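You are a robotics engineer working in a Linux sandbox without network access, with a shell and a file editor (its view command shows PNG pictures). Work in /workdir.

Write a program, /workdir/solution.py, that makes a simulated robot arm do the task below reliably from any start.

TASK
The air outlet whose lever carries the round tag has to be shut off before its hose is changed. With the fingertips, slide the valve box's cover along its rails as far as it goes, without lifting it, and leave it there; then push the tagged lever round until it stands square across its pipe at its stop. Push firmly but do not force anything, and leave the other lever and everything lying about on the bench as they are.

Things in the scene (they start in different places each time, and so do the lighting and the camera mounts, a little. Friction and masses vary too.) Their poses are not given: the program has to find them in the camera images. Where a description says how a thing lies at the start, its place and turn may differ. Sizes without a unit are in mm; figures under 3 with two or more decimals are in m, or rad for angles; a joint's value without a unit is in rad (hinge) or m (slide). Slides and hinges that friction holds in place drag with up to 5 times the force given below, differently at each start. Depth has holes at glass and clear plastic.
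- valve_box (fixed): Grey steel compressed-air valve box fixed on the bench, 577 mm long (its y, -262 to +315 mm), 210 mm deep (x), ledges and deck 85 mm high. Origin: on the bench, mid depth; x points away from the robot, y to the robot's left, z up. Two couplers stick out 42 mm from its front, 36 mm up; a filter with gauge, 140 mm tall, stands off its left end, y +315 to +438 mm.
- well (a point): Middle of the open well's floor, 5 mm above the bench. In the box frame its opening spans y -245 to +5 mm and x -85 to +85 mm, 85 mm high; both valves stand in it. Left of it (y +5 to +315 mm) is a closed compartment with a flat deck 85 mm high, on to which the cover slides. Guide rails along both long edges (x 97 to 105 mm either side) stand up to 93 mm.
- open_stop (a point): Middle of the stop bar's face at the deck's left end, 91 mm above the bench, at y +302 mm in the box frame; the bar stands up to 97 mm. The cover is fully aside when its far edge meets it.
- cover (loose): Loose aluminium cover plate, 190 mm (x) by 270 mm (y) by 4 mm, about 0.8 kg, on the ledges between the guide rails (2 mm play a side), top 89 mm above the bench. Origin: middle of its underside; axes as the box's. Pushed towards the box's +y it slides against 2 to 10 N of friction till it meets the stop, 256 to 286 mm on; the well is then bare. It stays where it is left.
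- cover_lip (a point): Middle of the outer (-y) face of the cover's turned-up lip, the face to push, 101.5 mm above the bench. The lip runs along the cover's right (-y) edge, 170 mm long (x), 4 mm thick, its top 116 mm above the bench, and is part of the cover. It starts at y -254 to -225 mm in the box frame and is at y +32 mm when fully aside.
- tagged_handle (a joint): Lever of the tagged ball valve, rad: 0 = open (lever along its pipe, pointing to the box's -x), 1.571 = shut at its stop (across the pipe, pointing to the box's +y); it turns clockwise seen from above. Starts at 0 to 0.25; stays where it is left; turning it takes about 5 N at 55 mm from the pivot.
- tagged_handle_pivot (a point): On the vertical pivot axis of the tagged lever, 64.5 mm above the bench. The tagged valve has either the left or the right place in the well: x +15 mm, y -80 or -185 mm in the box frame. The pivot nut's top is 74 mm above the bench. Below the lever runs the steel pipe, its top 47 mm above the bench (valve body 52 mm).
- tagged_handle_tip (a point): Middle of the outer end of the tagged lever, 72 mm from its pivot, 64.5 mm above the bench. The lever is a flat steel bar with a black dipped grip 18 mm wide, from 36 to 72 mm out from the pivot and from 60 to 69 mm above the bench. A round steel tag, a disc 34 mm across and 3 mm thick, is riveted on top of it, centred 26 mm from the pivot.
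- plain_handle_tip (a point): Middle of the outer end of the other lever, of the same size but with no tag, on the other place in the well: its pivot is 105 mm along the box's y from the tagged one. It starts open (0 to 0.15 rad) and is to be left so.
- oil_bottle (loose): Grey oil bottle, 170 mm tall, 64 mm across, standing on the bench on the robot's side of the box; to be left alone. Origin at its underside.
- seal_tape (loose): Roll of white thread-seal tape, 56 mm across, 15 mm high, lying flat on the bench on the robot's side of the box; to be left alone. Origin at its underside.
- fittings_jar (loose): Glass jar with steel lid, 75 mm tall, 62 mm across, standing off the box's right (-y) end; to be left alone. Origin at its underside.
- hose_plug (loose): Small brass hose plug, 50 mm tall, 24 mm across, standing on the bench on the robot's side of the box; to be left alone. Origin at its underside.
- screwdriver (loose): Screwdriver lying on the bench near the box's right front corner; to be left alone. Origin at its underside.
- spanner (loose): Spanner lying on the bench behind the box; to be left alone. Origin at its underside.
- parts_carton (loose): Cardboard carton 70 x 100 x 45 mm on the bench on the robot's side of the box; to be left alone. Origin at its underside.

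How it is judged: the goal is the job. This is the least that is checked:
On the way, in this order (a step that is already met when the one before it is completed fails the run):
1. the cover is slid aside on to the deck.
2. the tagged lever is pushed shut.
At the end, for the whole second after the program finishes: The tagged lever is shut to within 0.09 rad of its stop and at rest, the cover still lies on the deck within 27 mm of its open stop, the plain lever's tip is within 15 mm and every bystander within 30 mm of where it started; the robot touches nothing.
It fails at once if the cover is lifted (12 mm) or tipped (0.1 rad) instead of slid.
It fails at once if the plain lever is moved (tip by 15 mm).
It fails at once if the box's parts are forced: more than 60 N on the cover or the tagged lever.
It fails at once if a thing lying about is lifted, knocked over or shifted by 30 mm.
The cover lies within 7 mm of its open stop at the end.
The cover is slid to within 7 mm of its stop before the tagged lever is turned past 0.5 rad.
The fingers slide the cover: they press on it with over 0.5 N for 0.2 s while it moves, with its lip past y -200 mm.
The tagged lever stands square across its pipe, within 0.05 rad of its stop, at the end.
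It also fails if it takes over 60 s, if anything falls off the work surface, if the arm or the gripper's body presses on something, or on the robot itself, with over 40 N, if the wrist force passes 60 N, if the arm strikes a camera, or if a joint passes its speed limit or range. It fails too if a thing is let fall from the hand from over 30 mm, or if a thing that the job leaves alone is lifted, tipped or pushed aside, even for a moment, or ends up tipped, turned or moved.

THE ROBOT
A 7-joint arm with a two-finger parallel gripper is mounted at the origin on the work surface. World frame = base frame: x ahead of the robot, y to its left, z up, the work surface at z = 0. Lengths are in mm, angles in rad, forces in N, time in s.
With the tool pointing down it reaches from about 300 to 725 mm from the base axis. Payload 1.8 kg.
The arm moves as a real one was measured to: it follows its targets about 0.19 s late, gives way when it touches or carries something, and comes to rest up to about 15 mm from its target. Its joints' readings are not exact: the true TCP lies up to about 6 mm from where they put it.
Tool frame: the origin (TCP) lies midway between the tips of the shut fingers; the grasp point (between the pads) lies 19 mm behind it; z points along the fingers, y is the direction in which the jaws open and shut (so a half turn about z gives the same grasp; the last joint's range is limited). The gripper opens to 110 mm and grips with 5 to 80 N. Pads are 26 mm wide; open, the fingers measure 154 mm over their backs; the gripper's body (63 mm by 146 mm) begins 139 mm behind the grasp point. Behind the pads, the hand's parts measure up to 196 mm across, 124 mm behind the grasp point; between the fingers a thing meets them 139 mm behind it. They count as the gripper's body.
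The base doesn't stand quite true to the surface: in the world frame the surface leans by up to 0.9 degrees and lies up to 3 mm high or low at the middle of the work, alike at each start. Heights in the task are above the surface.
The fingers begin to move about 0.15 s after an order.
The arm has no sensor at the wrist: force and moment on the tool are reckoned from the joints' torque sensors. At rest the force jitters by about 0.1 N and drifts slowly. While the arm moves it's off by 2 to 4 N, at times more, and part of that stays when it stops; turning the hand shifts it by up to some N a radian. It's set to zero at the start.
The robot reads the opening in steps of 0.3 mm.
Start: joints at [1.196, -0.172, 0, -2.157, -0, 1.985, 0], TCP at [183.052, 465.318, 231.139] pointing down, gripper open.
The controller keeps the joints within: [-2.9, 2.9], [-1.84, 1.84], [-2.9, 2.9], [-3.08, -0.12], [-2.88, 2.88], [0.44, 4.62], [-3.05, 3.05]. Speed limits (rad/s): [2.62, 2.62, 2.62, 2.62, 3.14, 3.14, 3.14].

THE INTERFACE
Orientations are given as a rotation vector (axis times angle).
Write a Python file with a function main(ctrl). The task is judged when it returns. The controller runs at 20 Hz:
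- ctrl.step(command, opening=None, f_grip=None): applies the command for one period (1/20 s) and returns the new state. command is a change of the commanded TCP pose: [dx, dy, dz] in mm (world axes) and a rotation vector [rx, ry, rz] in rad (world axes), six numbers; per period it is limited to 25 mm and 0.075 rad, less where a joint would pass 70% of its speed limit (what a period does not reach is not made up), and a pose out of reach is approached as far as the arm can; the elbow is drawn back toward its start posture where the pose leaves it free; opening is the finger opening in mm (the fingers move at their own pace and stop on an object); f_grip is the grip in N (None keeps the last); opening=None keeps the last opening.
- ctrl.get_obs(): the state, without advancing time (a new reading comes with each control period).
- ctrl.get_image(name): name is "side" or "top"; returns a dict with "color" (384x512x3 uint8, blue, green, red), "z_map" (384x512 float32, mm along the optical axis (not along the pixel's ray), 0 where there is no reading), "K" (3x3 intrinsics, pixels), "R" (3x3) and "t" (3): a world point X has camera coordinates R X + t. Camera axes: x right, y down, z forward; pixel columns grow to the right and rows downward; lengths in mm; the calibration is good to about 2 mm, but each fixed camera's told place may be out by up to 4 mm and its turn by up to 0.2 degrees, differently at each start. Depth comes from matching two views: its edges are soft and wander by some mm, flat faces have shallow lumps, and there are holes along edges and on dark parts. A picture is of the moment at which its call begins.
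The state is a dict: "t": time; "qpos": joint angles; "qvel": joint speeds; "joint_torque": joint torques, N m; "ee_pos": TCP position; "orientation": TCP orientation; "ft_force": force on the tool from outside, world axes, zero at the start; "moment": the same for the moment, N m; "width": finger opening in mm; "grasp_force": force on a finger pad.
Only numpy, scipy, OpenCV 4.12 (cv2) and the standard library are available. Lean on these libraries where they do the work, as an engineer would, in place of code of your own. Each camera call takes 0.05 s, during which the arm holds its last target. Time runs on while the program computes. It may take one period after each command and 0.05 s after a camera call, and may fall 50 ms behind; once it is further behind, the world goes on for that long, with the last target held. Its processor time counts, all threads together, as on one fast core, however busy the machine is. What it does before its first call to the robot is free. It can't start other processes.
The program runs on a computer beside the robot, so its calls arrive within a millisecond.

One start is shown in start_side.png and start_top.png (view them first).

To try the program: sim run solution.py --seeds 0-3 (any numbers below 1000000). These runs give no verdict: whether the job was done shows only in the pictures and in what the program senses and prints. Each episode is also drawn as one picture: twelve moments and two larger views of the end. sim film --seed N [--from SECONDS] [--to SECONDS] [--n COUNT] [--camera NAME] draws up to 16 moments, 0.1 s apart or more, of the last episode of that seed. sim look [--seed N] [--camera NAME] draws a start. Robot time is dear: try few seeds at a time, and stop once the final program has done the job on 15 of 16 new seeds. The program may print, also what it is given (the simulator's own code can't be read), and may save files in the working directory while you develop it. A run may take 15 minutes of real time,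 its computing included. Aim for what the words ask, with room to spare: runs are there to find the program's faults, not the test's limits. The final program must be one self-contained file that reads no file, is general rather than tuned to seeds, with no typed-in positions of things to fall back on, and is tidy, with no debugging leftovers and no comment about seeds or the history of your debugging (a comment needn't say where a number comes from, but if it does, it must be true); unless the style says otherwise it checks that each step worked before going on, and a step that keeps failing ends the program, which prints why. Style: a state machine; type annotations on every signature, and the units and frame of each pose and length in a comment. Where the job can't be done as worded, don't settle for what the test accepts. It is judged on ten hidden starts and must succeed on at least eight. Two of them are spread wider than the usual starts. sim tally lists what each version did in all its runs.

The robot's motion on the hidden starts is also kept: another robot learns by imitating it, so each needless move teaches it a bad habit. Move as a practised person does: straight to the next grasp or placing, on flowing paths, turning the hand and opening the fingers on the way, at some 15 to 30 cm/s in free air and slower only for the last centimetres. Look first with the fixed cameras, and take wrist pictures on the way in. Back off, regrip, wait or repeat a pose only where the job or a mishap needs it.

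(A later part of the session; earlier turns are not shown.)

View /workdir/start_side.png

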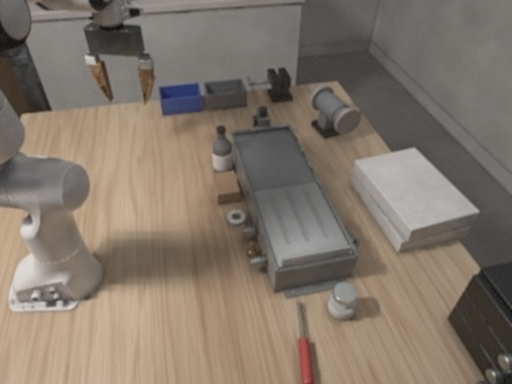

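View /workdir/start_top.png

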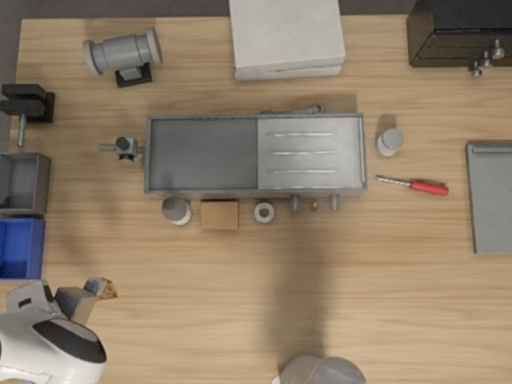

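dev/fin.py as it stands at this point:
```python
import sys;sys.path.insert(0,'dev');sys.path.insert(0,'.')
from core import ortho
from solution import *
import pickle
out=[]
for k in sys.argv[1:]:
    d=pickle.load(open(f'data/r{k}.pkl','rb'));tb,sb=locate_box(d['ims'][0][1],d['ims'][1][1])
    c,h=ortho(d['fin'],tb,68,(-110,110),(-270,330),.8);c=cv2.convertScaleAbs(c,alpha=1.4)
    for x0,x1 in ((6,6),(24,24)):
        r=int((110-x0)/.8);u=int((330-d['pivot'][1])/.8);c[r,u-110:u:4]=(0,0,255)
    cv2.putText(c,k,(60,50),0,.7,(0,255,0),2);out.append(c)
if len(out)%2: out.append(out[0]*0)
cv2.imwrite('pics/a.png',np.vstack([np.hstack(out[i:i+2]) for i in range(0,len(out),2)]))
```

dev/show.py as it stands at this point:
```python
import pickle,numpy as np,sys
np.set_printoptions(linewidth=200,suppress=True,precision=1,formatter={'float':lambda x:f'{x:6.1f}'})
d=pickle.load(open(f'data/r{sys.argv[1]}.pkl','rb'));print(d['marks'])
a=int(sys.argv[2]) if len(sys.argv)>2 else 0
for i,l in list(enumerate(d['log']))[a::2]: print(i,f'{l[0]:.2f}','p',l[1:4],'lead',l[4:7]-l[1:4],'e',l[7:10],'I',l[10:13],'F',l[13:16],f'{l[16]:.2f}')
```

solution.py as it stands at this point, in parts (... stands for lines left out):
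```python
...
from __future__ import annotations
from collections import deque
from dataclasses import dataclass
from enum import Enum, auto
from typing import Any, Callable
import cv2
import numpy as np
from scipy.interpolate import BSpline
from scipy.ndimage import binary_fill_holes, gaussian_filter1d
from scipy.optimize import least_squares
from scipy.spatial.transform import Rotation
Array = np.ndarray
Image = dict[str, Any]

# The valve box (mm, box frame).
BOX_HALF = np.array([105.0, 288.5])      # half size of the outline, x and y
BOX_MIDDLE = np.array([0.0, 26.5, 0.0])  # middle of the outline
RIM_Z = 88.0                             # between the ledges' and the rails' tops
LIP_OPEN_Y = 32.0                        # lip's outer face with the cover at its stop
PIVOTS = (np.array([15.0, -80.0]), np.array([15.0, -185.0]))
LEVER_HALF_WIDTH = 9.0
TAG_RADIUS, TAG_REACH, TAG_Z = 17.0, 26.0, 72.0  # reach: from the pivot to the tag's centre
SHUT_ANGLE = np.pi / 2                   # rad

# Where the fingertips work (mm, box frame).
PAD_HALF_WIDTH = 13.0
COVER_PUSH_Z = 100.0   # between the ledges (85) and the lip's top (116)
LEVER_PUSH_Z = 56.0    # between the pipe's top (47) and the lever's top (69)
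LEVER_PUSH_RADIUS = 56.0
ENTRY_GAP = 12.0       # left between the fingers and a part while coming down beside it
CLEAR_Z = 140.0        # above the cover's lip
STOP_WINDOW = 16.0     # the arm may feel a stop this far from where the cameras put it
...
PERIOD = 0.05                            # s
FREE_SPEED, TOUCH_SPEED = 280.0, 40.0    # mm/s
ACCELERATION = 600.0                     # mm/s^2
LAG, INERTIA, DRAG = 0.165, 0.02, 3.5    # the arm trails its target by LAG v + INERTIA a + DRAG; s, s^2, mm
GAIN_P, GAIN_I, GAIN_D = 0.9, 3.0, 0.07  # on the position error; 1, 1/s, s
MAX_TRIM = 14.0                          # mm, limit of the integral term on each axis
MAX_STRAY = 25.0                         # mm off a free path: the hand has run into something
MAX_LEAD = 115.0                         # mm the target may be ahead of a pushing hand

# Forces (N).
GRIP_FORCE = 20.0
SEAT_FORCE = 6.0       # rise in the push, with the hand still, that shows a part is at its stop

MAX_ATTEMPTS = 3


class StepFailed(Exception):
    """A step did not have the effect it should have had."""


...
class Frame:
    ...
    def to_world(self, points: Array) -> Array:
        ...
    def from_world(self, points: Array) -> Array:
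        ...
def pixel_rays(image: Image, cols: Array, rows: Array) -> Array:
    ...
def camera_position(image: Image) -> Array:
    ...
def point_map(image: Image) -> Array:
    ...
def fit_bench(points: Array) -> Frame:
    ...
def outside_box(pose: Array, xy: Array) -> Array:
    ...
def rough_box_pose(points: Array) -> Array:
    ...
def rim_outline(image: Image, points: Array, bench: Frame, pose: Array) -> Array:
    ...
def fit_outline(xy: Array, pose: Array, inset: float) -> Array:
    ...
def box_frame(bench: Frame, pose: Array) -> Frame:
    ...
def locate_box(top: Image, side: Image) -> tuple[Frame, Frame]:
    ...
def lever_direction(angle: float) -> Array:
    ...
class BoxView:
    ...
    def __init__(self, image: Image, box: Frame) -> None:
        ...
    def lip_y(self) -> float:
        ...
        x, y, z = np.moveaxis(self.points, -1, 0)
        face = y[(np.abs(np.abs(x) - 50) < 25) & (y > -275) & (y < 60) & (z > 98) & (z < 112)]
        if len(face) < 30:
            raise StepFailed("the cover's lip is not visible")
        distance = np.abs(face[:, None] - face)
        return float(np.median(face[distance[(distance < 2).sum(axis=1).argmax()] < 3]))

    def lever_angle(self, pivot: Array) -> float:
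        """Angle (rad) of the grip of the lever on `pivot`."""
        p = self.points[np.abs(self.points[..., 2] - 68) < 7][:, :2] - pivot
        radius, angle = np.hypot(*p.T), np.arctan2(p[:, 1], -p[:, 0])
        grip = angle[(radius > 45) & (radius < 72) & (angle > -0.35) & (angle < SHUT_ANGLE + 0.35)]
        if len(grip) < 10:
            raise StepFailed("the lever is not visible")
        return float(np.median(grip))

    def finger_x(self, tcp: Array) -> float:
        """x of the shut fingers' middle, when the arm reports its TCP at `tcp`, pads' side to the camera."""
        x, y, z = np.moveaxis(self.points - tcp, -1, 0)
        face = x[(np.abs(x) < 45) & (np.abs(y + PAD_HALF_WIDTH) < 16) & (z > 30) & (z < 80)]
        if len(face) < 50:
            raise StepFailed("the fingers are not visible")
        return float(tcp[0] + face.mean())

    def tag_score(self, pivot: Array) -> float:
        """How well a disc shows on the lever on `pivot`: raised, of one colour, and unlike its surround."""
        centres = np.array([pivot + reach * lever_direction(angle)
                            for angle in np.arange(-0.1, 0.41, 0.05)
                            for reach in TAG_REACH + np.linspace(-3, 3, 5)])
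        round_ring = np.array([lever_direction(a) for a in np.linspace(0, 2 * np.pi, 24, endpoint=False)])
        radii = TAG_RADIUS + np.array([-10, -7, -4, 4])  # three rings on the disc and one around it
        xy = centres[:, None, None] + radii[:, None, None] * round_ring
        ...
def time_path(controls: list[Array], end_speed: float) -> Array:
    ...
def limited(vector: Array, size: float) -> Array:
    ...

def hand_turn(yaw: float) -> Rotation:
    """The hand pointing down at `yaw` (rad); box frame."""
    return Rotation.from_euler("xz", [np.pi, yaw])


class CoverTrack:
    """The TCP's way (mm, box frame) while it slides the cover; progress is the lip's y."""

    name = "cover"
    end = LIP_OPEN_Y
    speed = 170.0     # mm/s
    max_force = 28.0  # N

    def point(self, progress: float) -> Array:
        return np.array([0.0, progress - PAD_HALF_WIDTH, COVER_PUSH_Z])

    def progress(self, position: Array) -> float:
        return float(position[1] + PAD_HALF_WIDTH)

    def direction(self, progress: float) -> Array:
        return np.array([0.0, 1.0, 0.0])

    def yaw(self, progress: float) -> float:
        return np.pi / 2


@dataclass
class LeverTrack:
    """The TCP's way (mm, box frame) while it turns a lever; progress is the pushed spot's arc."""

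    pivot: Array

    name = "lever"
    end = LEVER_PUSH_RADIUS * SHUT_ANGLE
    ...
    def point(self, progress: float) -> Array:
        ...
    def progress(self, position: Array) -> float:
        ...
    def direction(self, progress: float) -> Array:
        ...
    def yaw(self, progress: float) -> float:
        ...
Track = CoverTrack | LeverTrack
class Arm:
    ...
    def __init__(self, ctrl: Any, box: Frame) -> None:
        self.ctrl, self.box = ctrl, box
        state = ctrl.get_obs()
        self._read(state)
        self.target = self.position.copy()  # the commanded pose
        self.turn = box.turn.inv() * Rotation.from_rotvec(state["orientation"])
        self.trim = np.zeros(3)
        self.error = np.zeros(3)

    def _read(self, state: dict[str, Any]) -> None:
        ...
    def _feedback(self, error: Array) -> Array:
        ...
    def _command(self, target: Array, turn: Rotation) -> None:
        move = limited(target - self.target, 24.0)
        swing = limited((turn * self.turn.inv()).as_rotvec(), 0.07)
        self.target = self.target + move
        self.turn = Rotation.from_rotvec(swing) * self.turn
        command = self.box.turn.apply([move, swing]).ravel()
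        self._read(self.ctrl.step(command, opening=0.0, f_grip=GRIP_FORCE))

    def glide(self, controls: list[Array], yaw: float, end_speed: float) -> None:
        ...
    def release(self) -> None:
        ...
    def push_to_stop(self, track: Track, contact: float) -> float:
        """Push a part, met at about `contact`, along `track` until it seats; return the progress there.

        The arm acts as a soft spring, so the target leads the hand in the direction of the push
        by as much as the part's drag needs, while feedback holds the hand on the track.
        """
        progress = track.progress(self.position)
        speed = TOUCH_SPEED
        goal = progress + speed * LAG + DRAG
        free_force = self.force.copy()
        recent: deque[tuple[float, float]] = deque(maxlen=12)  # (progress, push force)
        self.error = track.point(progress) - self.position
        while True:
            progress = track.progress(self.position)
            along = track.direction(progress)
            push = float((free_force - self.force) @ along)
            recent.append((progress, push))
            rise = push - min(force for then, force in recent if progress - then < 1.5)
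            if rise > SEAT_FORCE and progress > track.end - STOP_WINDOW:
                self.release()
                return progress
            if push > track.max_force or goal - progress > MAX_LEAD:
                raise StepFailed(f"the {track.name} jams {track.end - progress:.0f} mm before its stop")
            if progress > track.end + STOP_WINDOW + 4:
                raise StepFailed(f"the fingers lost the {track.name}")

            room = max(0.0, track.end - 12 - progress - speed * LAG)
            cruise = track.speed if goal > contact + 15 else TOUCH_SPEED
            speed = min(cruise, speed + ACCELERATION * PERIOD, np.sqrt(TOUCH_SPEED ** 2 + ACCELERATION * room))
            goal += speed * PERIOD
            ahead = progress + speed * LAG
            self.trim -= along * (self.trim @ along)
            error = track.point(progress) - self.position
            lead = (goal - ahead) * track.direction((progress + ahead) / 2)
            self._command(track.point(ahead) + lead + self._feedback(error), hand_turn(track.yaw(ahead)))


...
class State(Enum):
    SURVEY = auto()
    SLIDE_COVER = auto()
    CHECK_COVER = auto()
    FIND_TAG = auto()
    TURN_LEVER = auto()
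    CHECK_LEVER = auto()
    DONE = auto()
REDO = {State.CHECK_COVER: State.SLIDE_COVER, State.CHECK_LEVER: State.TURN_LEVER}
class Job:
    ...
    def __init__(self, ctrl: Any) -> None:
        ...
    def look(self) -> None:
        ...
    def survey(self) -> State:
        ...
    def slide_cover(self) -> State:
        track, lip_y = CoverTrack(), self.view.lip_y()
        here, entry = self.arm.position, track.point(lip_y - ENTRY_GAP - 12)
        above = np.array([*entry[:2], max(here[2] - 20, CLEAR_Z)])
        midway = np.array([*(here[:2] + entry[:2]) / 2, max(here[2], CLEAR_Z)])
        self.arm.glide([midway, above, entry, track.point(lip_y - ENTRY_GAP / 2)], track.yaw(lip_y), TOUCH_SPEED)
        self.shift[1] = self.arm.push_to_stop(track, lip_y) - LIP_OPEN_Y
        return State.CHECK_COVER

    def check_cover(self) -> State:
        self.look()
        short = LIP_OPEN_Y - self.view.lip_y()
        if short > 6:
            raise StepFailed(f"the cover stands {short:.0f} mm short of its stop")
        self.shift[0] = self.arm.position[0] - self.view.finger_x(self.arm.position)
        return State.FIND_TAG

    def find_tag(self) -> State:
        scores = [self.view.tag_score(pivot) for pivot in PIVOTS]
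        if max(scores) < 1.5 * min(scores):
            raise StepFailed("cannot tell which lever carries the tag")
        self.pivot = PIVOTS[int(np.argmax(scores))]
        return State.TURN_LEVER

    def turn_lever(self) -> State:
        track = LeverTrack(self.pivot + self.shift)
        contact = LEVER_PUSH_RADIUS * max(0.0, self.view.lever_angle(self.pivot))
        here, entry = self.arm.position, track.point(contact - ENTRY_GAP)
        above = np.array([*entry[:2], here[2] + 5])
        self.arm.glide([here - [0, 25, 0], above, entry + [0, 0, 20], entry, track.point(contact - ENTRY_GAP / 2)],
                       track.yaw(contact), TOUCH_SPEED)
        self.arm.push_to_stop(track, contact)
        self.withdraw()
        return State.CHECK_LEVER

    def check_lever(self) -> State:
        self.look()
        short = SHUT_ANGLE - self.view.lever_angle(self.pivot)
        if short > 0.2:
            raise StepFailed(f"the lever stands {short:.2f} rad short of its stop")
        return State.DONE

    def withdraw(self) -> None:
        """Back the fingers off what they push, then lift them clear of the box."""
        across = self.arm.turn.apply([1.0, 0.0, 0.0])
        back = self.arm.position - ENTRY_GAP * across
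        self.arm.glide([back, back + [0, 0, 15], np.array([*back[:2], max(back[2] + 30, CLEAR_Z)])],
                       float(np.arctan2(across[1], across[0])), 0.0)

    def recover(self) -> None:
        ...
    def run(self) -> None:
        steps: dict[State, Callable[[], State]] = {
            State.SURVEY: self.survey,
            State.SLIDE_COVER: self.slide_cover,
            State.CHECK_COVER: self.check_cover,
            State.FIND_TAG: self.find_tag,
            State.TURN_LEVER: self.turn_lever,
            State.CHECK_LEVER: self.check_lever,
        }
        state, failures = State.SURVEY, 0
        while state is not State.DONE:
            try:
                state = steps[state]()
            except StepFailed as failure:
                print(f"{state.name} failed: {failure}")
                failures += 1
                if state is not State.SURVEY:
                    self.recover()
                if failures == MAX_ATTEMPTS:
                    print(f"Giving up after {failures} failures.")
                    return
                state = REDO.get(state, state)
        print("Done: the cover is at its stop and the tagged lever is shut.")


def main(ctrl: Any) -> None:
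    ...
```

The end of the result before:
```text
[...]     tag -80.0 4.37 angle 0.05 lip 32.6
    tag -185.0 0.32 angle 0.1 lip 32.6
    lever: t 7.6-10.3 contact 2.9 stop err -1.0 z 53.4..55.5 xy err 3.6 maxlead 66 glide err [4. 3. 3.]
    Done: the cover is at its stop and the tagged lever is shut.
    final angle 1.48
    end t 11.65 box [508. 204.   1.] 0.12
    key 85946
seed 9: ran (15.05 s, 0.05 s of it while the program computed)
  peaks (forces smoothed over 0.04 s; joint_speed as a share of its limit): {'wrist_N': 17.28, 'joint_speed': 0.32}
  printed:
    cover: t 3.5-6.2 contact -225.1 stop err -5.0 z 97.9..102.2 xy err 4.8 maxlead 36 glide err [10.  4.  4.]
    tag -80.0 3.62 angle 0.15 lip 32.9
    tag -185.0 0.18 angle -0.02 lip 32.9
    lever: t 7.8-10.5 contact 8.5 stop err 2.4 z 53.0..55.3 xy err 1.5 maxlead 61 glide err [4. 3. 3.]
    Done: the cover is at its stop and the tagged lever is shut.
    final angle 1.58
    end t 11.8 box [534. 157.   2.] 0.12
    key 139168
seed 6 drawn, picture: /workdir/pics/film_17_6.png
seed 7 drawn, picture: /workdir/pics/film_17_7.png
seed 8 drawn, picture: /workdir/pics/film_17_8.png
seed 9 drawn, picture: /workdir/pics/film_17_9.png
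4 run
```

```bash
cd /workdir; python3 dev/fin.py 103346 75361 85946 139168; python3 dev/show.py 75361 134 | head -48
```

View /workdir/pics/a.png

View /workdir/pics/film_17_7.png

```text
[(57, 109), (144, 210)]
134 6.95 p [ -34.5 -207.5   86.4] lead [  -1.4   -6.0  -19.4] e [   2.0   -0.7   -1.2] I [  -4.7   -0.5    2.7] F [  -0.4   -1.9    1.2] 1.42
136 7.05 p [ -36.2 -210.1   78.9] lead [   2.9   -4.7  -20.7] e [   3.0   -2.4   -1.4] I [  -3.9   -1.1    2.3] F [  -0.8   -0.4    0.4] 1.42
138 7.15 p [ -36.6 -212.2   70.8] lead [   3.3    2.1  -17.1] e [   3.9   -1.5   -2.4] I [  -2.8   -1.7    1.7] F [  -0.8    0.0    1.1] 1.42
140 7.25 p [ -36.1 -213.2   63.3] lead [  -0.5   11.5  -10.1] e [   3.3    0.8   -2.5] I [  -1.7   -1.6    0.9] F [  -0.4   -0.2    0.9] 1.42
142 7.35 p [ -36.6 -210.6   58.0] lead [  -2.5   13.9   -4.1] e [   2.3    2.2   -1.5] I [  -1.0   -1.0    0.3] F [   1.0    0.2    0.3] 1.42
144 7.45 p [ -38.8 -205.1   55.5] lead [   4.8    9.3    0.4] e [   2.9   -0.0   -0.3] I [  -0.2    0.0    0.2] F [   0.2    1.3    0.3] 1.44
146 7.55 p [ -40.2 -200.3   55.4] lead [   7.2    8.0    2.1] e [   3.4   -0.4    0.8] I [   0.8   -0.1    0.4] F [  -0.9    0.2    0.3] 1.44
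148 7.65 p [ -39.7 -199.9   55.6] lead [   6.5   11.7    0.9] e [   2.9   -0.5    0.4] I [   1.7   -0.3    0.5] F [   0.9   -0.4    0.2] 1.41
150 7.75 p [ -39.3 -199.6   55.8] lead [   6.4   15.5    0.2] e [   2.0   -0.3   -0.0] I [   2.4   -0.4    0.6] F [  -4.3   -4.8    2.4] 1.36
152 7.85 p [ -39.5 -199.6   55.7] lead [   9.1   21.8    1.4] e [   2.2   -0.4    0.3] I [   3.0   -0.5    0.6] F [  -3.8   -6.4    3.2] 1.33
154 7.95 p [ -40.2 -199.4   55.7] lead [  13.0   27.7    1.5] e [   2.7   -0.4    0.4] I [   3.8   -0.6    0.8] F [  -4.8  -10.5    3.7] 1.28
156 8.05 p [ -40.5 -199.3   55.7] lead [  16.2   33.7    1.3] e [   3.2   -0.5    0.3] I [   4.7   -0.8    0.9] F [  -4.1  -13.2    3.5] 1.25
158 8.15 p [ -40.6 -199.2   55.7] lead [  18.9   39.7    1.5] e [   3.4   -0.5    0.3] I [   5.7   -0.9    0.9] F [  -5.9  -15.5    3.9] 1.24
160 8.25 p [ -40.7 -198.9   55.7] lead [  21.7   45.5    1.5] e [   3.5   -0.6    0.3] I [   6.8   -1.1    1.0] F [  -6.9  -17.6    3.8] 1.23
162 8.35 p [ -40.5 -196.6   55.8] lead [  24.2   49.0    1.5] e [   3.2   -0.6    0.2] I [   7.7   -1.4    1.1] F [  -6.5  -17.8    5.4] 1.23
164 8.45 p [ -40.2 -192.6   55.8] lead [  26.9   50.2    1.5] e [   2.4   -0.6    0.2] I [   8.4   -2.0    1.2] F [  -8.2  -17.2    5.4] 1.22
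166 8.55 p [ -39.7 -188.1   55.9] lead [  30.7   50.4    1.4] e [   1.5   -0.5    0.1] I [   8.8   -2.8    1.2] F [  -9.2  -17.5    7.8] 1.19
168 8.65 p [ -39.4 -184.2   56.0] lead [  35.3   50.8    1.2] e [   1.0   -0.4    0.1] I [   8.9   -3.6    1.2] F [ -11.6  -16.9    6.5] 1.13
170 8.75 p [ -39.0 -180.6   56.1] lead [  40.1   51.2    1.0] e [   0.9   -0.4   -0.0] I [   8.9   -4.2    1.2] F [ -12.5  -15.6    6.4] 1.07
172 8.85 p [ -38.2 -176.5   56.2] lead [  44.7   50.7    0.9] e [   0.7   -0.4   -0.1] I [   8.8   -4.9    1.2] F [ -13.5  -14.0    5.6] 1.01
174 8.95 p [ -36.9 -172.3   56.2] lead [  49.1   49.5    0.7] e [   0.3   -0.2   -0.2] I [   8.5   -5.6    1.1] F [ -15.2  -13.6    7.7] 0.95
176 9.05 p [ -35.3 -168.4   56.1] lead [  53.7   48.0    0.7] e [   0.0   -0.0   -0.2] I [   8.1   -6.2    1.1] F [ -16.9  -11.9    7.6] 0.88
178 9.15 p [ -33.4 -164.1   56.2] lead [  58.2   45.6    0.6] e [  -0.3    0.3   -0.2] I [   7.5   -6.8    1.0] F [ -18.5  -11.5    7.7] 0.81
180 9.25 p [ -30.8 -159.5   56.2] lead [  62.3   42.0    0.5] e [  -0.6    0.6   -0.2] I [   6.8   -7.2    1.0] F [ -19.5  -11.6    7.3] 0.74
182 9.35 p [ -27.6 -155.0   56.2] lead [  66.3   37.5    0.5] e [  -0.8    1.0   -0.2] I [   5.8   -7.5    0.9] F [ -20.1  -11.1    7.3] 0.66
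184 9.45 p [ -23.8 -150.5   56.2] lead [  69.7   32.2    0.4] e [  -0.9    1.5   -0.2] I [   4.8   -7.6    0.8] F [ -21.4   -9.6    9.7] 0.57
186 9.55 p [ -19.4 -146.1   56.2] lead [  71.9   26.3    0.3] e [  -0.9    1.9   -0.2] I [   3.7   -7.5    0.7] F [ -21.2   -6.6    7.6] 0.48
188 9.65 p [ -14.3 -142.3   56.2] lead [  71.6   19.9    0.3] e [  -0.9    2.5   -0.2] I [   2.5   -7.2    0.7] F [ -21.4   -7.2    9.3] 0.38
190 9.75 p [  -9.2 -139.3   56.1] lead [  70.9   13.9    0.4] e [  -0.7    3.2   -0.1] I [   1.5   -6.5    0.6] F [ -22.2   -6.1    8.5] 0.31
192 9.85 p [  -4.5 -136.9   56.1] lead [  70.4    8.3    0.4] e [  -0.5    3.8   -0.1] I [   0.7   -5.5    0.6] F [ -20.6   -5.5    8.1] 0.22
194 9.95 p [  -1.2 -135.1   56.0] lead [  71.2    3.4    0.6] e [  -0.1    3.9   -0.1] I [   0.2   -4.3    0.6] F [ -22.3   -2.6    9.8] 0.12
196 10.05 p [  -1.0 -134.4   56.2] lead [  74.7    1.4    0.1] e [  -0.0    3.3   -0.1] I [   0.0   -3.3    0.6] F [ -23.6   -1.9    9.3] 0.06
198 10.15 p [  -1.0 -134.1   56.3] lead [  78.6    1.7    0.0] e [  -0.0    2.9   -0.2] I [   0.0   -2.4    0.5] F [ -25.5   -1.9    8.1] 0.04
200 10.25 p [  -0.9 -134.0   56.3] lead [  82.6    2.2   -0.2] e [  -0.0    2.8   -0.3] I [   0.0   -1.6    0.4] F [ -26.7   -2.5    7.8] 0.03
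202 10.35 p [  -0.8 -134.0   56.4] lead [  86.5    2.8   -0.4] e [  -0.0    2.7   -0.3] I [   0.0   -0.8    0.3] F [ -27.5   -3.0    8.3] 0.03
204 10.45 p [  -0.8 -134.1   56.5] lead [  73.7    2.6   -0.5] e [  -0.0    2.8   -0.4] I [   0.0    0.0    0.0] F [ -29.3   -2.3    9.0] 0.02
206 10.55 p [  -1.2 -134.1   56.3] lead [  44.6    1.6   -0.1] e [  -0.0    2.8   -0.4] I [   0.0    0.0    0.0] F [ -25.9   -2.7   11.3] 0.02
208 10.65 p [  -2.0 -133.9   56.1] lead [  15.9    0.3    0.2] e [  -0.0    2.8   -0.4] I [   0.0    0.0    0.0] F [ -16.2   -3.5    9.9] 0.02
210 10.75 p [  -2.6 -133.6   55.2] lead [  -4.0   -0.2    1.5] e [  -0.0    0.0    0.0] I [  -0.0    0.0    0.0] F [  -8.6   -4.1    5.4] 0.01
212 10.85 p [  -2.9 -133.0   53.9] lead [ -13.2   -1.7   12.4] e [  -0.1   -0.5    1.4] I [   0.0   -0.1    0.3] F [  -0.8   -3.1    0.4] 0.01
214 10.95 p [  -6.1 -133.1   54.8] lead [ -15.0   -2.2   29.7] e [  -2.0   -1.0    3.1] I [  -0.4   -0.4    1.1] F [   0.4   -2.2   -0.9] 0.01
216 11.05 p [ -11.1 -133.1   62.5] lead [  -3.1   -0.8   41.6] e [   0.1   -0.3    4.0] I [  -0.6   -0.5    2.2] F [  -1.6   -3.0   -2.3] 0.01
218 11.15 p [ -10.0 -131.4   78.2] lead [  -9.3   -5.9   38.8] e [  -1.5   -1.6    2.3] I [  -0.9   -0.8    3.1] F [  -0.3   -3.4    0.1] 0.01
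220 11.25 p [  -9.9 -130.9   96.8] lead [ -11.6   -7.6   24.7] e [  -4.1   -2.8   -0.6] I [  -1.9   -1.6    3.1] F [   0.1   -3.7    0.4] 0.01
222 11.35 p [ -11.7 -131.3  112.2] lead [  -7.7   -7.2   13.8] e [  -3.4   -2.7   -2.5] I [  -3.1   -2.5    2.5] F [   1.5   -4.9    0.8] 0.01
224 11.45 p [ -13.0 -131.7  122.1] lead [  -5.8   -7.1   11.4] e [  -1.9   -2.3   -2.7] I [  -3.7   -3.2    1.7] F [   1.1   -4.3    0.5] 0.01
226 11.55 p [ -14.0 -132.4  127.2] lead [  -4.5   -6.5   15.3] e [  -0.9   -1.9   -0.4] I [  -4.1   -3.8    1.3] F [   1.6   -4.8   -0.5] 0.01
```

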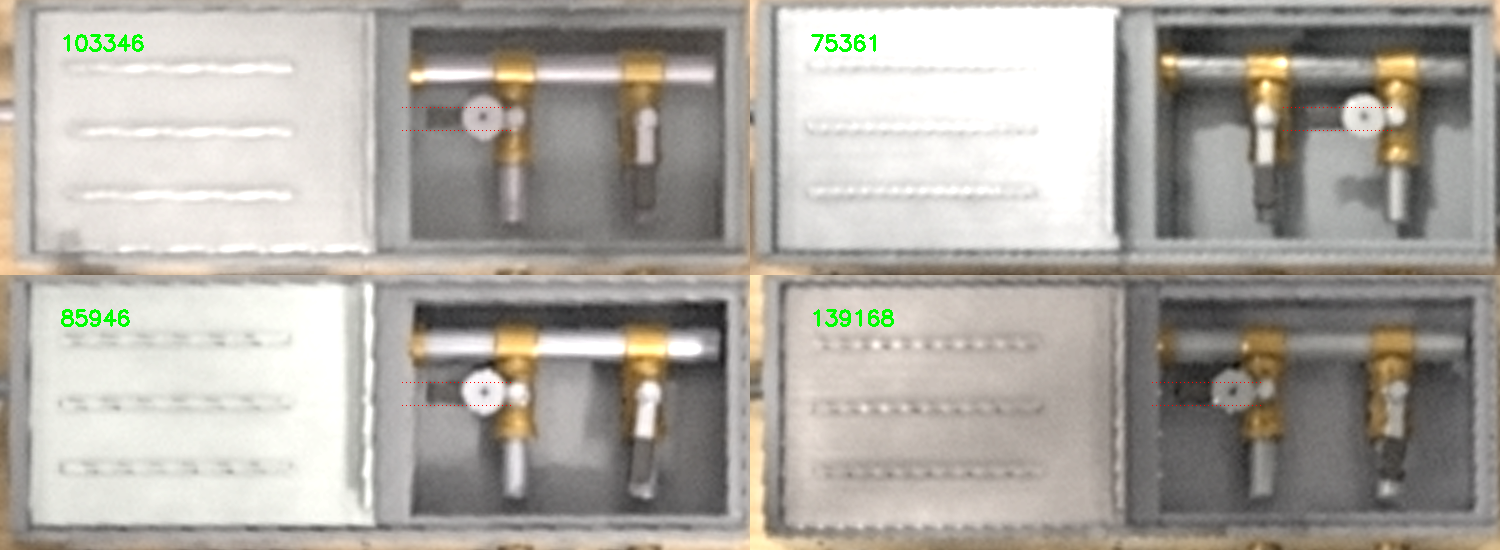

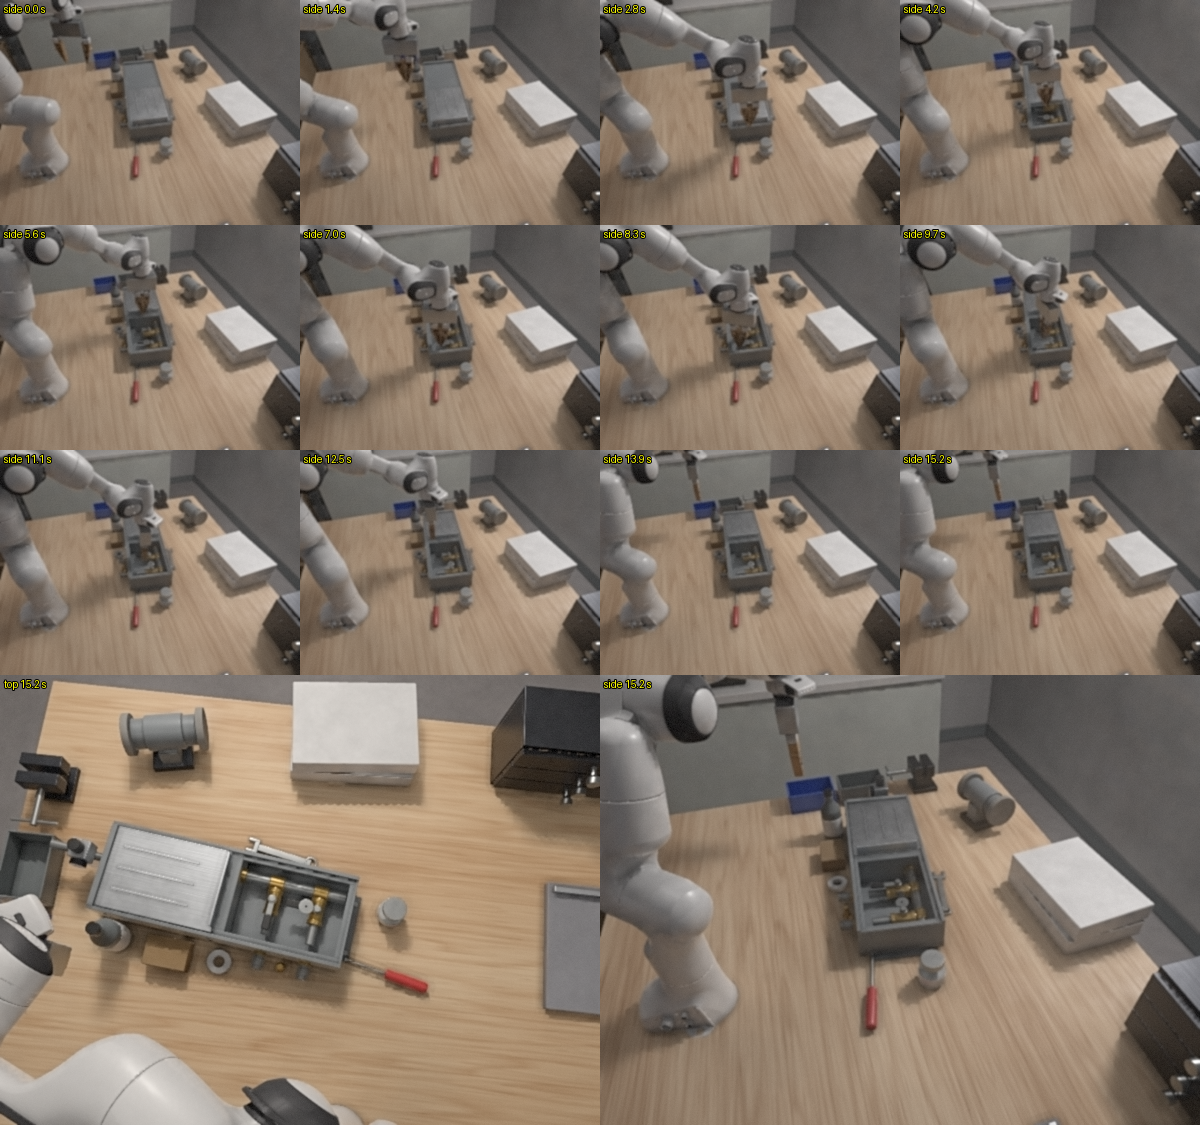

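```bash
cd /workdir; python3 - <<'E'
s=open('solution.py').read()
def rep(a,b):
    global s
    assert s.count(a)==1,a
    s=s.replace(a,b)
rep("MAX_LEAD = 115.0","MAX_LEAD = 125.0")
rep("MAX_ATTEMPTS = 3","MAX_FAILURES = 3");rep("failures == MAX_ATTEMPTS","failures == MAX_FAILURES")
rep("""        self.shift[0] = self.arm""","""        print(f"The cover is seated; its lip is seen {abs(short):.1f} mm from where the stop puts it.")
        self.shift[0] = self.arm""")
rep("""        self.pivot = PIVOTS[int(np.argmax(scores))]
""","""        self.pivot = PIVOTS[int(np.argmax(scores))]
        print(f"The tag is on the lever at y {self.pivot[1]:.0f} mm (score {max(scores):.1f} to {min(scores):.1f}).")
""")
rep("""        return State.DONE
""","""        print(f"The lever is seated; it is seen {abs(short):.2f} rad from square.")
        return State.DONE
""")
rep('''        """Push a part, met at about `contact`, along `track` until it seats; return the progress there.
''','''        """Push a part, met at about progress `contact` (mm), until it seats; return the progress there.
''')
rep('''progress is the lip's y."""''','''progress (mm) is the lip's y.

    A track gives the TCP's point, the push's direction and the hand's yaw at each progress.
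    """''')
rep("progress is the pushed spot's arc.","progress (mm) is the pushed spot's arc.")
rep("    pivot: Array\n\n","    pivot: Array  # x, y\n\n")
rep("""PIVOTS = (np.array([15.0, -80.0]), np.array([15.0, -185.0]))""","""PIVOTS = (np.array([15.0, -80.0]), np.array([15.0, -185.0]))  # the two valves' places""")
rep("self.target = self.position.copy()  # the commanded pose","self.target = self.position.copy()  # with self.turn, the commanded pose")
rep("""        move = limited(target""",'''        """Send one period's move towards a pose (mm, box frame), within the controller's limits."""
        move = limited(target''')
rep("""REDO = {""","""# A failed check sends the job back to the step it checks; any other step is itself repeated.
REDO = {""")
rep("""        here, entry = self.arm.position, track.point(lip_y""","""        # Cross high above the things on the bench, then curl down behind the lip (mm, box frame).
        here, entry = self.arm.position, track.point(lip_y""")
rep("""        here, entry = self.arm.position, track.point(contact""","""        # Leave the lip, cross above the levers, then drop in beside the tagged one (mm, box frame).
        here, entry = self.arm.position, track.point(contact""")
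rep("""        back = self.arm.position - ENTRY_GAP * across""","""        back = self.arm.position - ENTRY_GAP * across  # mm, box frame""")
open('solution.py','w').write(s)
E
(cat solution.py; cat <<'E'
_p=Arm.push_to_stop;_n={'cover':0,'lever':0};_tl=Job.turn_lever
def p(self,track,contact):
    _n[track.name]+=1
    if track.name=='cover' and _n['cover']==1: track.end=-100.
    return _p(self,track,contact)
def tl(self):
    global LEVER_PUSH_Z
    LEVER_PUSH_Z=82. if _n['lever']==0 else 56.
    return _tl(self)
Arm.push_to_stop=p;Job.turn_lever=tl
E
) > dev/fault.py; sim run dev/fault.py --seeds 10; sed -n 20,70p solution.py; sed -n '/^class Arm/,$p' solution.py; awk 'length>120' solution.py
```

```text
seed 10: ran (21.5 s)
  peaks (forces smoothed over 0.04 s; joint_speed as a share of its limit): {'wrist_N': 27.51, 'joint_speed': 0.52}
  printed:
    SLIDE_COVER failed: the fingers lost the cover
    The cover is seated; its lip is seen 1.1 mm from where the stop puts it.
    The tag is on the lever at y -185 mm (score 2.9 to 0.2).
    TURN_LEVER failed: the fingers lost the lever
    The lever is seated; it is seen 0.08 rad from square.
    Done: the cover is at its stop and the tagged lever is shut.
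seed 10 drawn, picture: /workdir/pics/film_18_10.png
1 run
from scipy.interpolate import BSpline
from scipy.ndimage import binary_fill_holes, gaussian_filter1d
from scipy.optimize import least_squares
from scipy.spatial.transform import Rotation

Array = np.ndarray
Image = dict[str, Any]

# The valve box (mm, box frame).
BOX_HALF = np.array([105.0, 288.5])      # half size of the outline, x and y
BOX_MIDDLE = np.array([0.0, 26.5, 0.0])  # middle of the outline
RIM_Z = 88.0                             # between the ledges' and the rails' tops
LIP_OPEN_Y = 32.0                        # lip's outer face with the cover at its stop
PIVOTS = (np.array([15.0, -80.0]), np.array([15.0, -185.0]))  # the two valves' places
LEVER_HALF_WIDTH = 9.0
TAG_RADIUS, TAG_REACH, TAG_Z = 17.0, 26.0, 72.0  # reach: from the pivot to the tag's centre
SHUT_ANGLE = np.pi / 2                   # rad

# Where the fingertips work (mm, box frame).
PAD_HALF_WIDTH = 13.0
COVER_PUSH_Z = 100.0   # between the ledges (85) and the lip's top (116)
LEVER_PUSH_Z = 56.0    # between the pipe's top (47) and the lever's top (69)
LEVER_PUSH_RADIUS = 56.0
ENTRY_GAP = 12.0       # left between the fingers and a part while coming down beside it
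CLEAR_Z = 140.0        # above the cover's lip
STOP_WINDOW = 16.0     # the arm may feel a stop this far from where the cameras put it

# Motion.
PERIOD = 0.05                            # s
FREE_SPEED, TOUCH_SPEED = 280.0, 40.0    # mm/s
ACCELERATION = 600.0                     # mm/s^2
LAG, INERTIA, DRAG = 0.165, 0.02, 3.5    # the arm trails its target by LAG v + INERTIA a + DRAG; s, s^2, mm
GAIN_P, GAIN_I, GAIN_D = 0.9, 3.0, 0.07  # on the position error; 1, 1/s, s
MAX_TRIM = 14.0                          # mm, limit of the integral term on each axis
MAX_STRAY = 25.0                         # mm off a free path: the hand has run into something
MAX_LEAD = 125.0                         # mm the target may be ahead of a pushing hand

# Forces (N).
GRIP_FORCE = 20.0
SEAT_FORCE = 6.0       # rise in the push, with the hand still, that shows a part is at its stop

MAX_FAILURES = 3


class StepFailed(Exception):
    """A step did not have the effect it should have had."""


# ---------------------------------------------------------------- perception


class Arm:
    """Steers the TCP in the box frame (mm), with feedback against the arm's friction and give."""

    def __init__(self, ctrl: Any, box: Frame) -> None:
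        self.ctrl, self.box = ctrl, box
        state = ctrl.get_obs()
        self._read(state)
        self.target = self.position.copy()  # with self.turn, the commanded pose
        self.turn = box.turn.inv() * Rotation.from_rotvec(state["orientation"])
        self.trim = np.zeros(3)
        self.error = np.zeros(3)

    def _read(self, state: dict[str, Any]) -> None:
        self.position = self.box.from_world(state["ee_pos"])
        self.force = self.box.turn.apply(state["ft_force"], inverse=True)  # N, box axes

    def _feedback(self, error: Array) -> Array:
        """Offset (mm) to add to the target, for this period's position error (mm)."""
        change, self.error = error - self.error, error
        self.trim = np.clip(self.trim + GAIN_I * PERIOD * error, -MAX_TRIM, MAX_TRIM)
        return GAIN_P * error + self.trim + GAIN_D * change / PERIOD

    def _command(self, target: Array, turn: Rotation) -> None:
        """Send one period's move towards a pose (mm, box frame), within the controller's limits."""
        move = limited(target - self.target, 24.0)
        swing = limited((turn * self.turn.inv()).as_rotvec(), 0.07)
        self.target = self.target + move
        self.turn = Rotation.from_rotvec(swing) * self.turn
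        command = self.box.turn.apply([move, swing]).ravel()
        self._read(self.ctrl.step(command, opening=0.0, f_grip=GRIP_FORCE))

    def glide(self, controls: list[Array], yaw: float, end_speed: float) -> None:
        """Move through free air on a curve from here (controls: mm, box frame), turning to `yaw` on the way."""
        path = time_path([self.position, *controls], end_speed)
        velocity = np.gradient(path, PERIOD, axis=0)
        acceleration = np.gradient(velocity, PERIOD, axis=0)
        targets = path + LAG * velocity + INERTIA * acceleration + DRAG * np.tanh(velocity / 20)
        start_turn, swing = self.turn, (hand_turn(yaw) * self.turn.inv()).as_rotvec()
        self.error = np.zeros(3)
        for i in range(1, len(path)):
            error = path[i - 1] - self.position
            if np.linalg.norm(error) > MAX_STRAY:
                raise StepFailed("the hand was held up on its way")
            share = min(1.0, i / (0.75 * len(path)))
            turn = Rotation.from_rotvec(swing * share ** 2 * (3 - 2 * share)) * start_turn
            self._command(targets[i] + self._feedback(error), turn)

    def release(self) -> None:
        """Stop pressing: bring the target back to where the hand is."""
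        self.trim = np.zeros(3)
        periods = int(np.ceil(np.linalg.norm(self.target - self.position) / 15))
        for target in np.linspace(self.target, self.position, periods + 1)[1:]:
            self._command(target, self.turn)

    def push_to_stop(self, track: Track, contact: float) -> float:
        """Push a part, met at about progress `contact` (mm), until it seats; return the progress there.

        The arm acts as a soft spring, so the target leads the hand in the direction of the push
        by as much as the part's drag needs, while feedback holds the hand on the track.
        """
        progress = track.progress(self.position)
        speed = TOUCH_SPEED
        goal = progress + speed * LAG + DRAG
        free_force = self.force.copy()
        recent: deque[tuple[float, float]] = deque(maxlen=12)  # (progress, push force)
        self.error = track.point(progress) - self.position
        while True:
            progress = track.progress(self.position)
            along = track.direction(progress)
            push = float((free_force - self.force) @ along)
            recent.append((progress, push))
            rise = push - min(force for then, force in recent if progress - then < 1.5)
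            if rise > SEAT_FORCE and progress > track.end - STOP_WINDOW:
                self.release()
                return progress
            if push > track.max_force or goal - progress > MAX_LEAD:
                raise StepFailed(f"the {track.name} jams {track.end - progress:.0f} mm before its stop")
            if progress > track.end + STOP_WINDOW + 4:
                raise StepFailed(f"the fingers lost the {track.name}")

            room = max(0.0, track.end - 12 - progress - speed * LAG)
            cruise = track.speed if goal > contact + 15 else TOUCH_SPEED
            speed = min(cruise, speed + ACCELERATION * PERIOD, np.sqrt(TOUCH_SPEED ** 2 + ACCELERATION * room))
            goal += speed * PERIOD
            ahead = progress + speed * LAG
            self.trim -= along * (self.trim @ along)
            error = track.point(progress) - self.position
            lead = (goal - ahead) * track.direction((progress + ahead) / 2)
            self._command(track.point(ahead) + lead + self._feedback(error), hand_turn(track.yaw(ahead)))


# ------------------------------------------------------------- state machine


class State(Enum):
    SURVEY = auto()
    SLIDE_COVER = auto()
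    CHECK_COVER = auto()
    FIND_TAG = auto()
    TURN_LEVER = auto()
    CHECK_LEVER = auto()
    DONE = auto()


# A failed check sends the job back to the step it checks; any other step is itself repeated.
REDO = {State.CHECK_COVER: State.SLIDE_COVER, State.CHECK_LEVER: State.TURN_LEVER}


class Job:
    """Each state does one step and names the next; a failed step is taken up again from a fresh look."""

    arm: Arm
    side_box: Frame  # the box frame as the side camera sees it
    view: BoxView    # the latest side view
    pivot: Array     # of the tagged lever: x, y in mm, box frame

    def __init__(self, ctrl: Any) -> None:
        self.ctrl = ctrl
        self.shift = np.zeros(2)  # x, y in mm, box frame: the arm's reading less the fingers' true place

    def look(self) -> None:
        self.view = BoxView(self.ctrl.get_image("side"), self.side_box)

    def survey(self) -> State:
        top, side = self.ctrl.get_image("top"), self.ctrl.get_image("side")
        top_box, self.side_box = locate_box(top, side)
        box = Frame((top_box.origin + self.side_box.origin) / 2,
                    Rotation.concatenate([top_box.turn, self.side_box.turn]).mean())
        self.arm = Arm(self.ctrl, box)
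        self.view = BoxView(side, self.side_box)
        return State.SLIDE_COVER

    def slide_cover(self) -> State:
        track, lip_y = CoverTrack(), self.view.lip_y()
        # Cross high above the things on the bench, then curl down behind the lip (mm, box frame).
        here, entry = self.arm.position, track.point(lip_y - ENTRY_GAP - 12)
        above = np.array([*entry[:2], max(here[2] - 20, CLEAR_Z)])
        midway = np.array([*(here[:2] + entry[:2]) / 2, max(here[2], CLEAR_Z)])
        self.arm.glide([midway, above, entry, track.point(lip_y - ENTRY_GAP / 2)], track.yaw(lip_y), TOUCH_SPEED)
        self.shift[1] = self.arm.push_to_stop(track, lip_y) - LIP_OPEN_Y
        return State.CHECK_COVER

    def check_cover(self) -> State:
        self.look()
        short = LIP_OPEN_Y - self.view.lip_y()
        if short > 6:
            raise StepFailed(f"the cover stands {short:.0f} mm short of its stop")
        print(f"The cover is seated; its lip is seen {abs(short):.1f} mm from where the stop puts it.")
        self.shift[0] = self.arm.position[0] - self.view.finger_x(self.arm.position)
        return State.FIND_TAG

    def find_tag(self) -> State:
        scores = [self.view.tag_score(pivot) for pivot in PIVOTS]
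        if max(scores) < 1.5 * min(scores):
            raise StepFailed("cannot tell which lever carries the tag")
        self.pivot = PIVOTS[int(np.argmax(scores))]
        print(f"The tag is on the lever at y {self.pivot[1]:.0f} mm (score {max(scores):.1f} to {min(scores):.1f}).")
        return State.TURN_LEVER

    def turn_lever(self) -> State:
        track = LeverTrack(self.pivot + self.shift)
        contact = LEVER_PUSH_RADIUS * max(0.0, self.view.lever_angle(self.pivot))
        # Leave the lip, cross above the levers, then drop in beside the tagged one (mm, box frame).
        here, entry = self.arm.position, track.point(contact - ENTRY_GAP)
        above = np.array([*entry[:2], here[2] + 5])
        self.arm.glide([here - [0, 25, 0], above, entry + [0, 0, 20], entry, track.point(contact - ENTRY_GAP / 2)],
                       track.yaw(contact), TOUCH_SPEED)
        self.arm.push_to_stop(track, contact)
        self.withdraw()
        return State.CHECK_LEVER

    def check_lever(self) -> State:
        self.look()
        short = SHUT_ANGLE - self.view.lever_angle(self.pivot)
        if short > 0.2:
            raise StepFailed(f"the lever stands {short:.2f} rad short of its stop")
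        print(f"The lever is seated; it is seen {abs(short):.2f} rad from square.")
        return State.DONE

    def withdraw(self) -> None:
        """Back the fingers off what they push, then lift them clear of the box."""
        across = self.arm.turn.apply([1.0, 0.0, 0.0])
        back = self.arm.position - ENTRY_GAP * across  # mm, box frame
        self.arm.glide([back, back + [0, 0, 15], np.array([*back[:2], max(back[2] + 30, CLEAR_Z)])],
                       float(np.arctan2(across[1], across[0])), 0.0)

    def recover(self) -> None:
        """Get the hand off the box and look again."""
        self.arm.release()
        if self.arm.position[2] < CLEAR_Z - 15:
            try:
                self.withdraw()
            except StepFailed as failure:
                print(f"Withdrawing failed: {failure}")
                self.arm.release()
        self.look()

    def run(self) -> None:
        steps: dict[State, Callable[[], State]] = {
            State.SURVEY: self.survey,
            State.SLIDE_COVER: self.slide_cover,
            State.CHECK_COVER: self.check_cover,
            State.FIND_TAG: self.find_tag,
            State.TURN_LEVER: self.turn_lever,
            State.CHECK_LEVER: self.check_lever,
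        }
        state, failures = State.SURVEY, 0
        while state is not State.DONE:
            try:
                state = steps[state]()
            except StepFailed as failure:
                print(f"{state.name} failed: {failure}")
                failures += 1
                if state is not State.SURVEY:
                    self.recover()
                if failures == MAX_FAILURES:
                    print(f"Giving up after {failures} failures.")
                    return
                state = REDO.get(state, state)
        print("Done: the cover is at its stop and the tagged lever is shut.")


def main(ctrl: Any) -> None:
    Job(ctrl).run()
```

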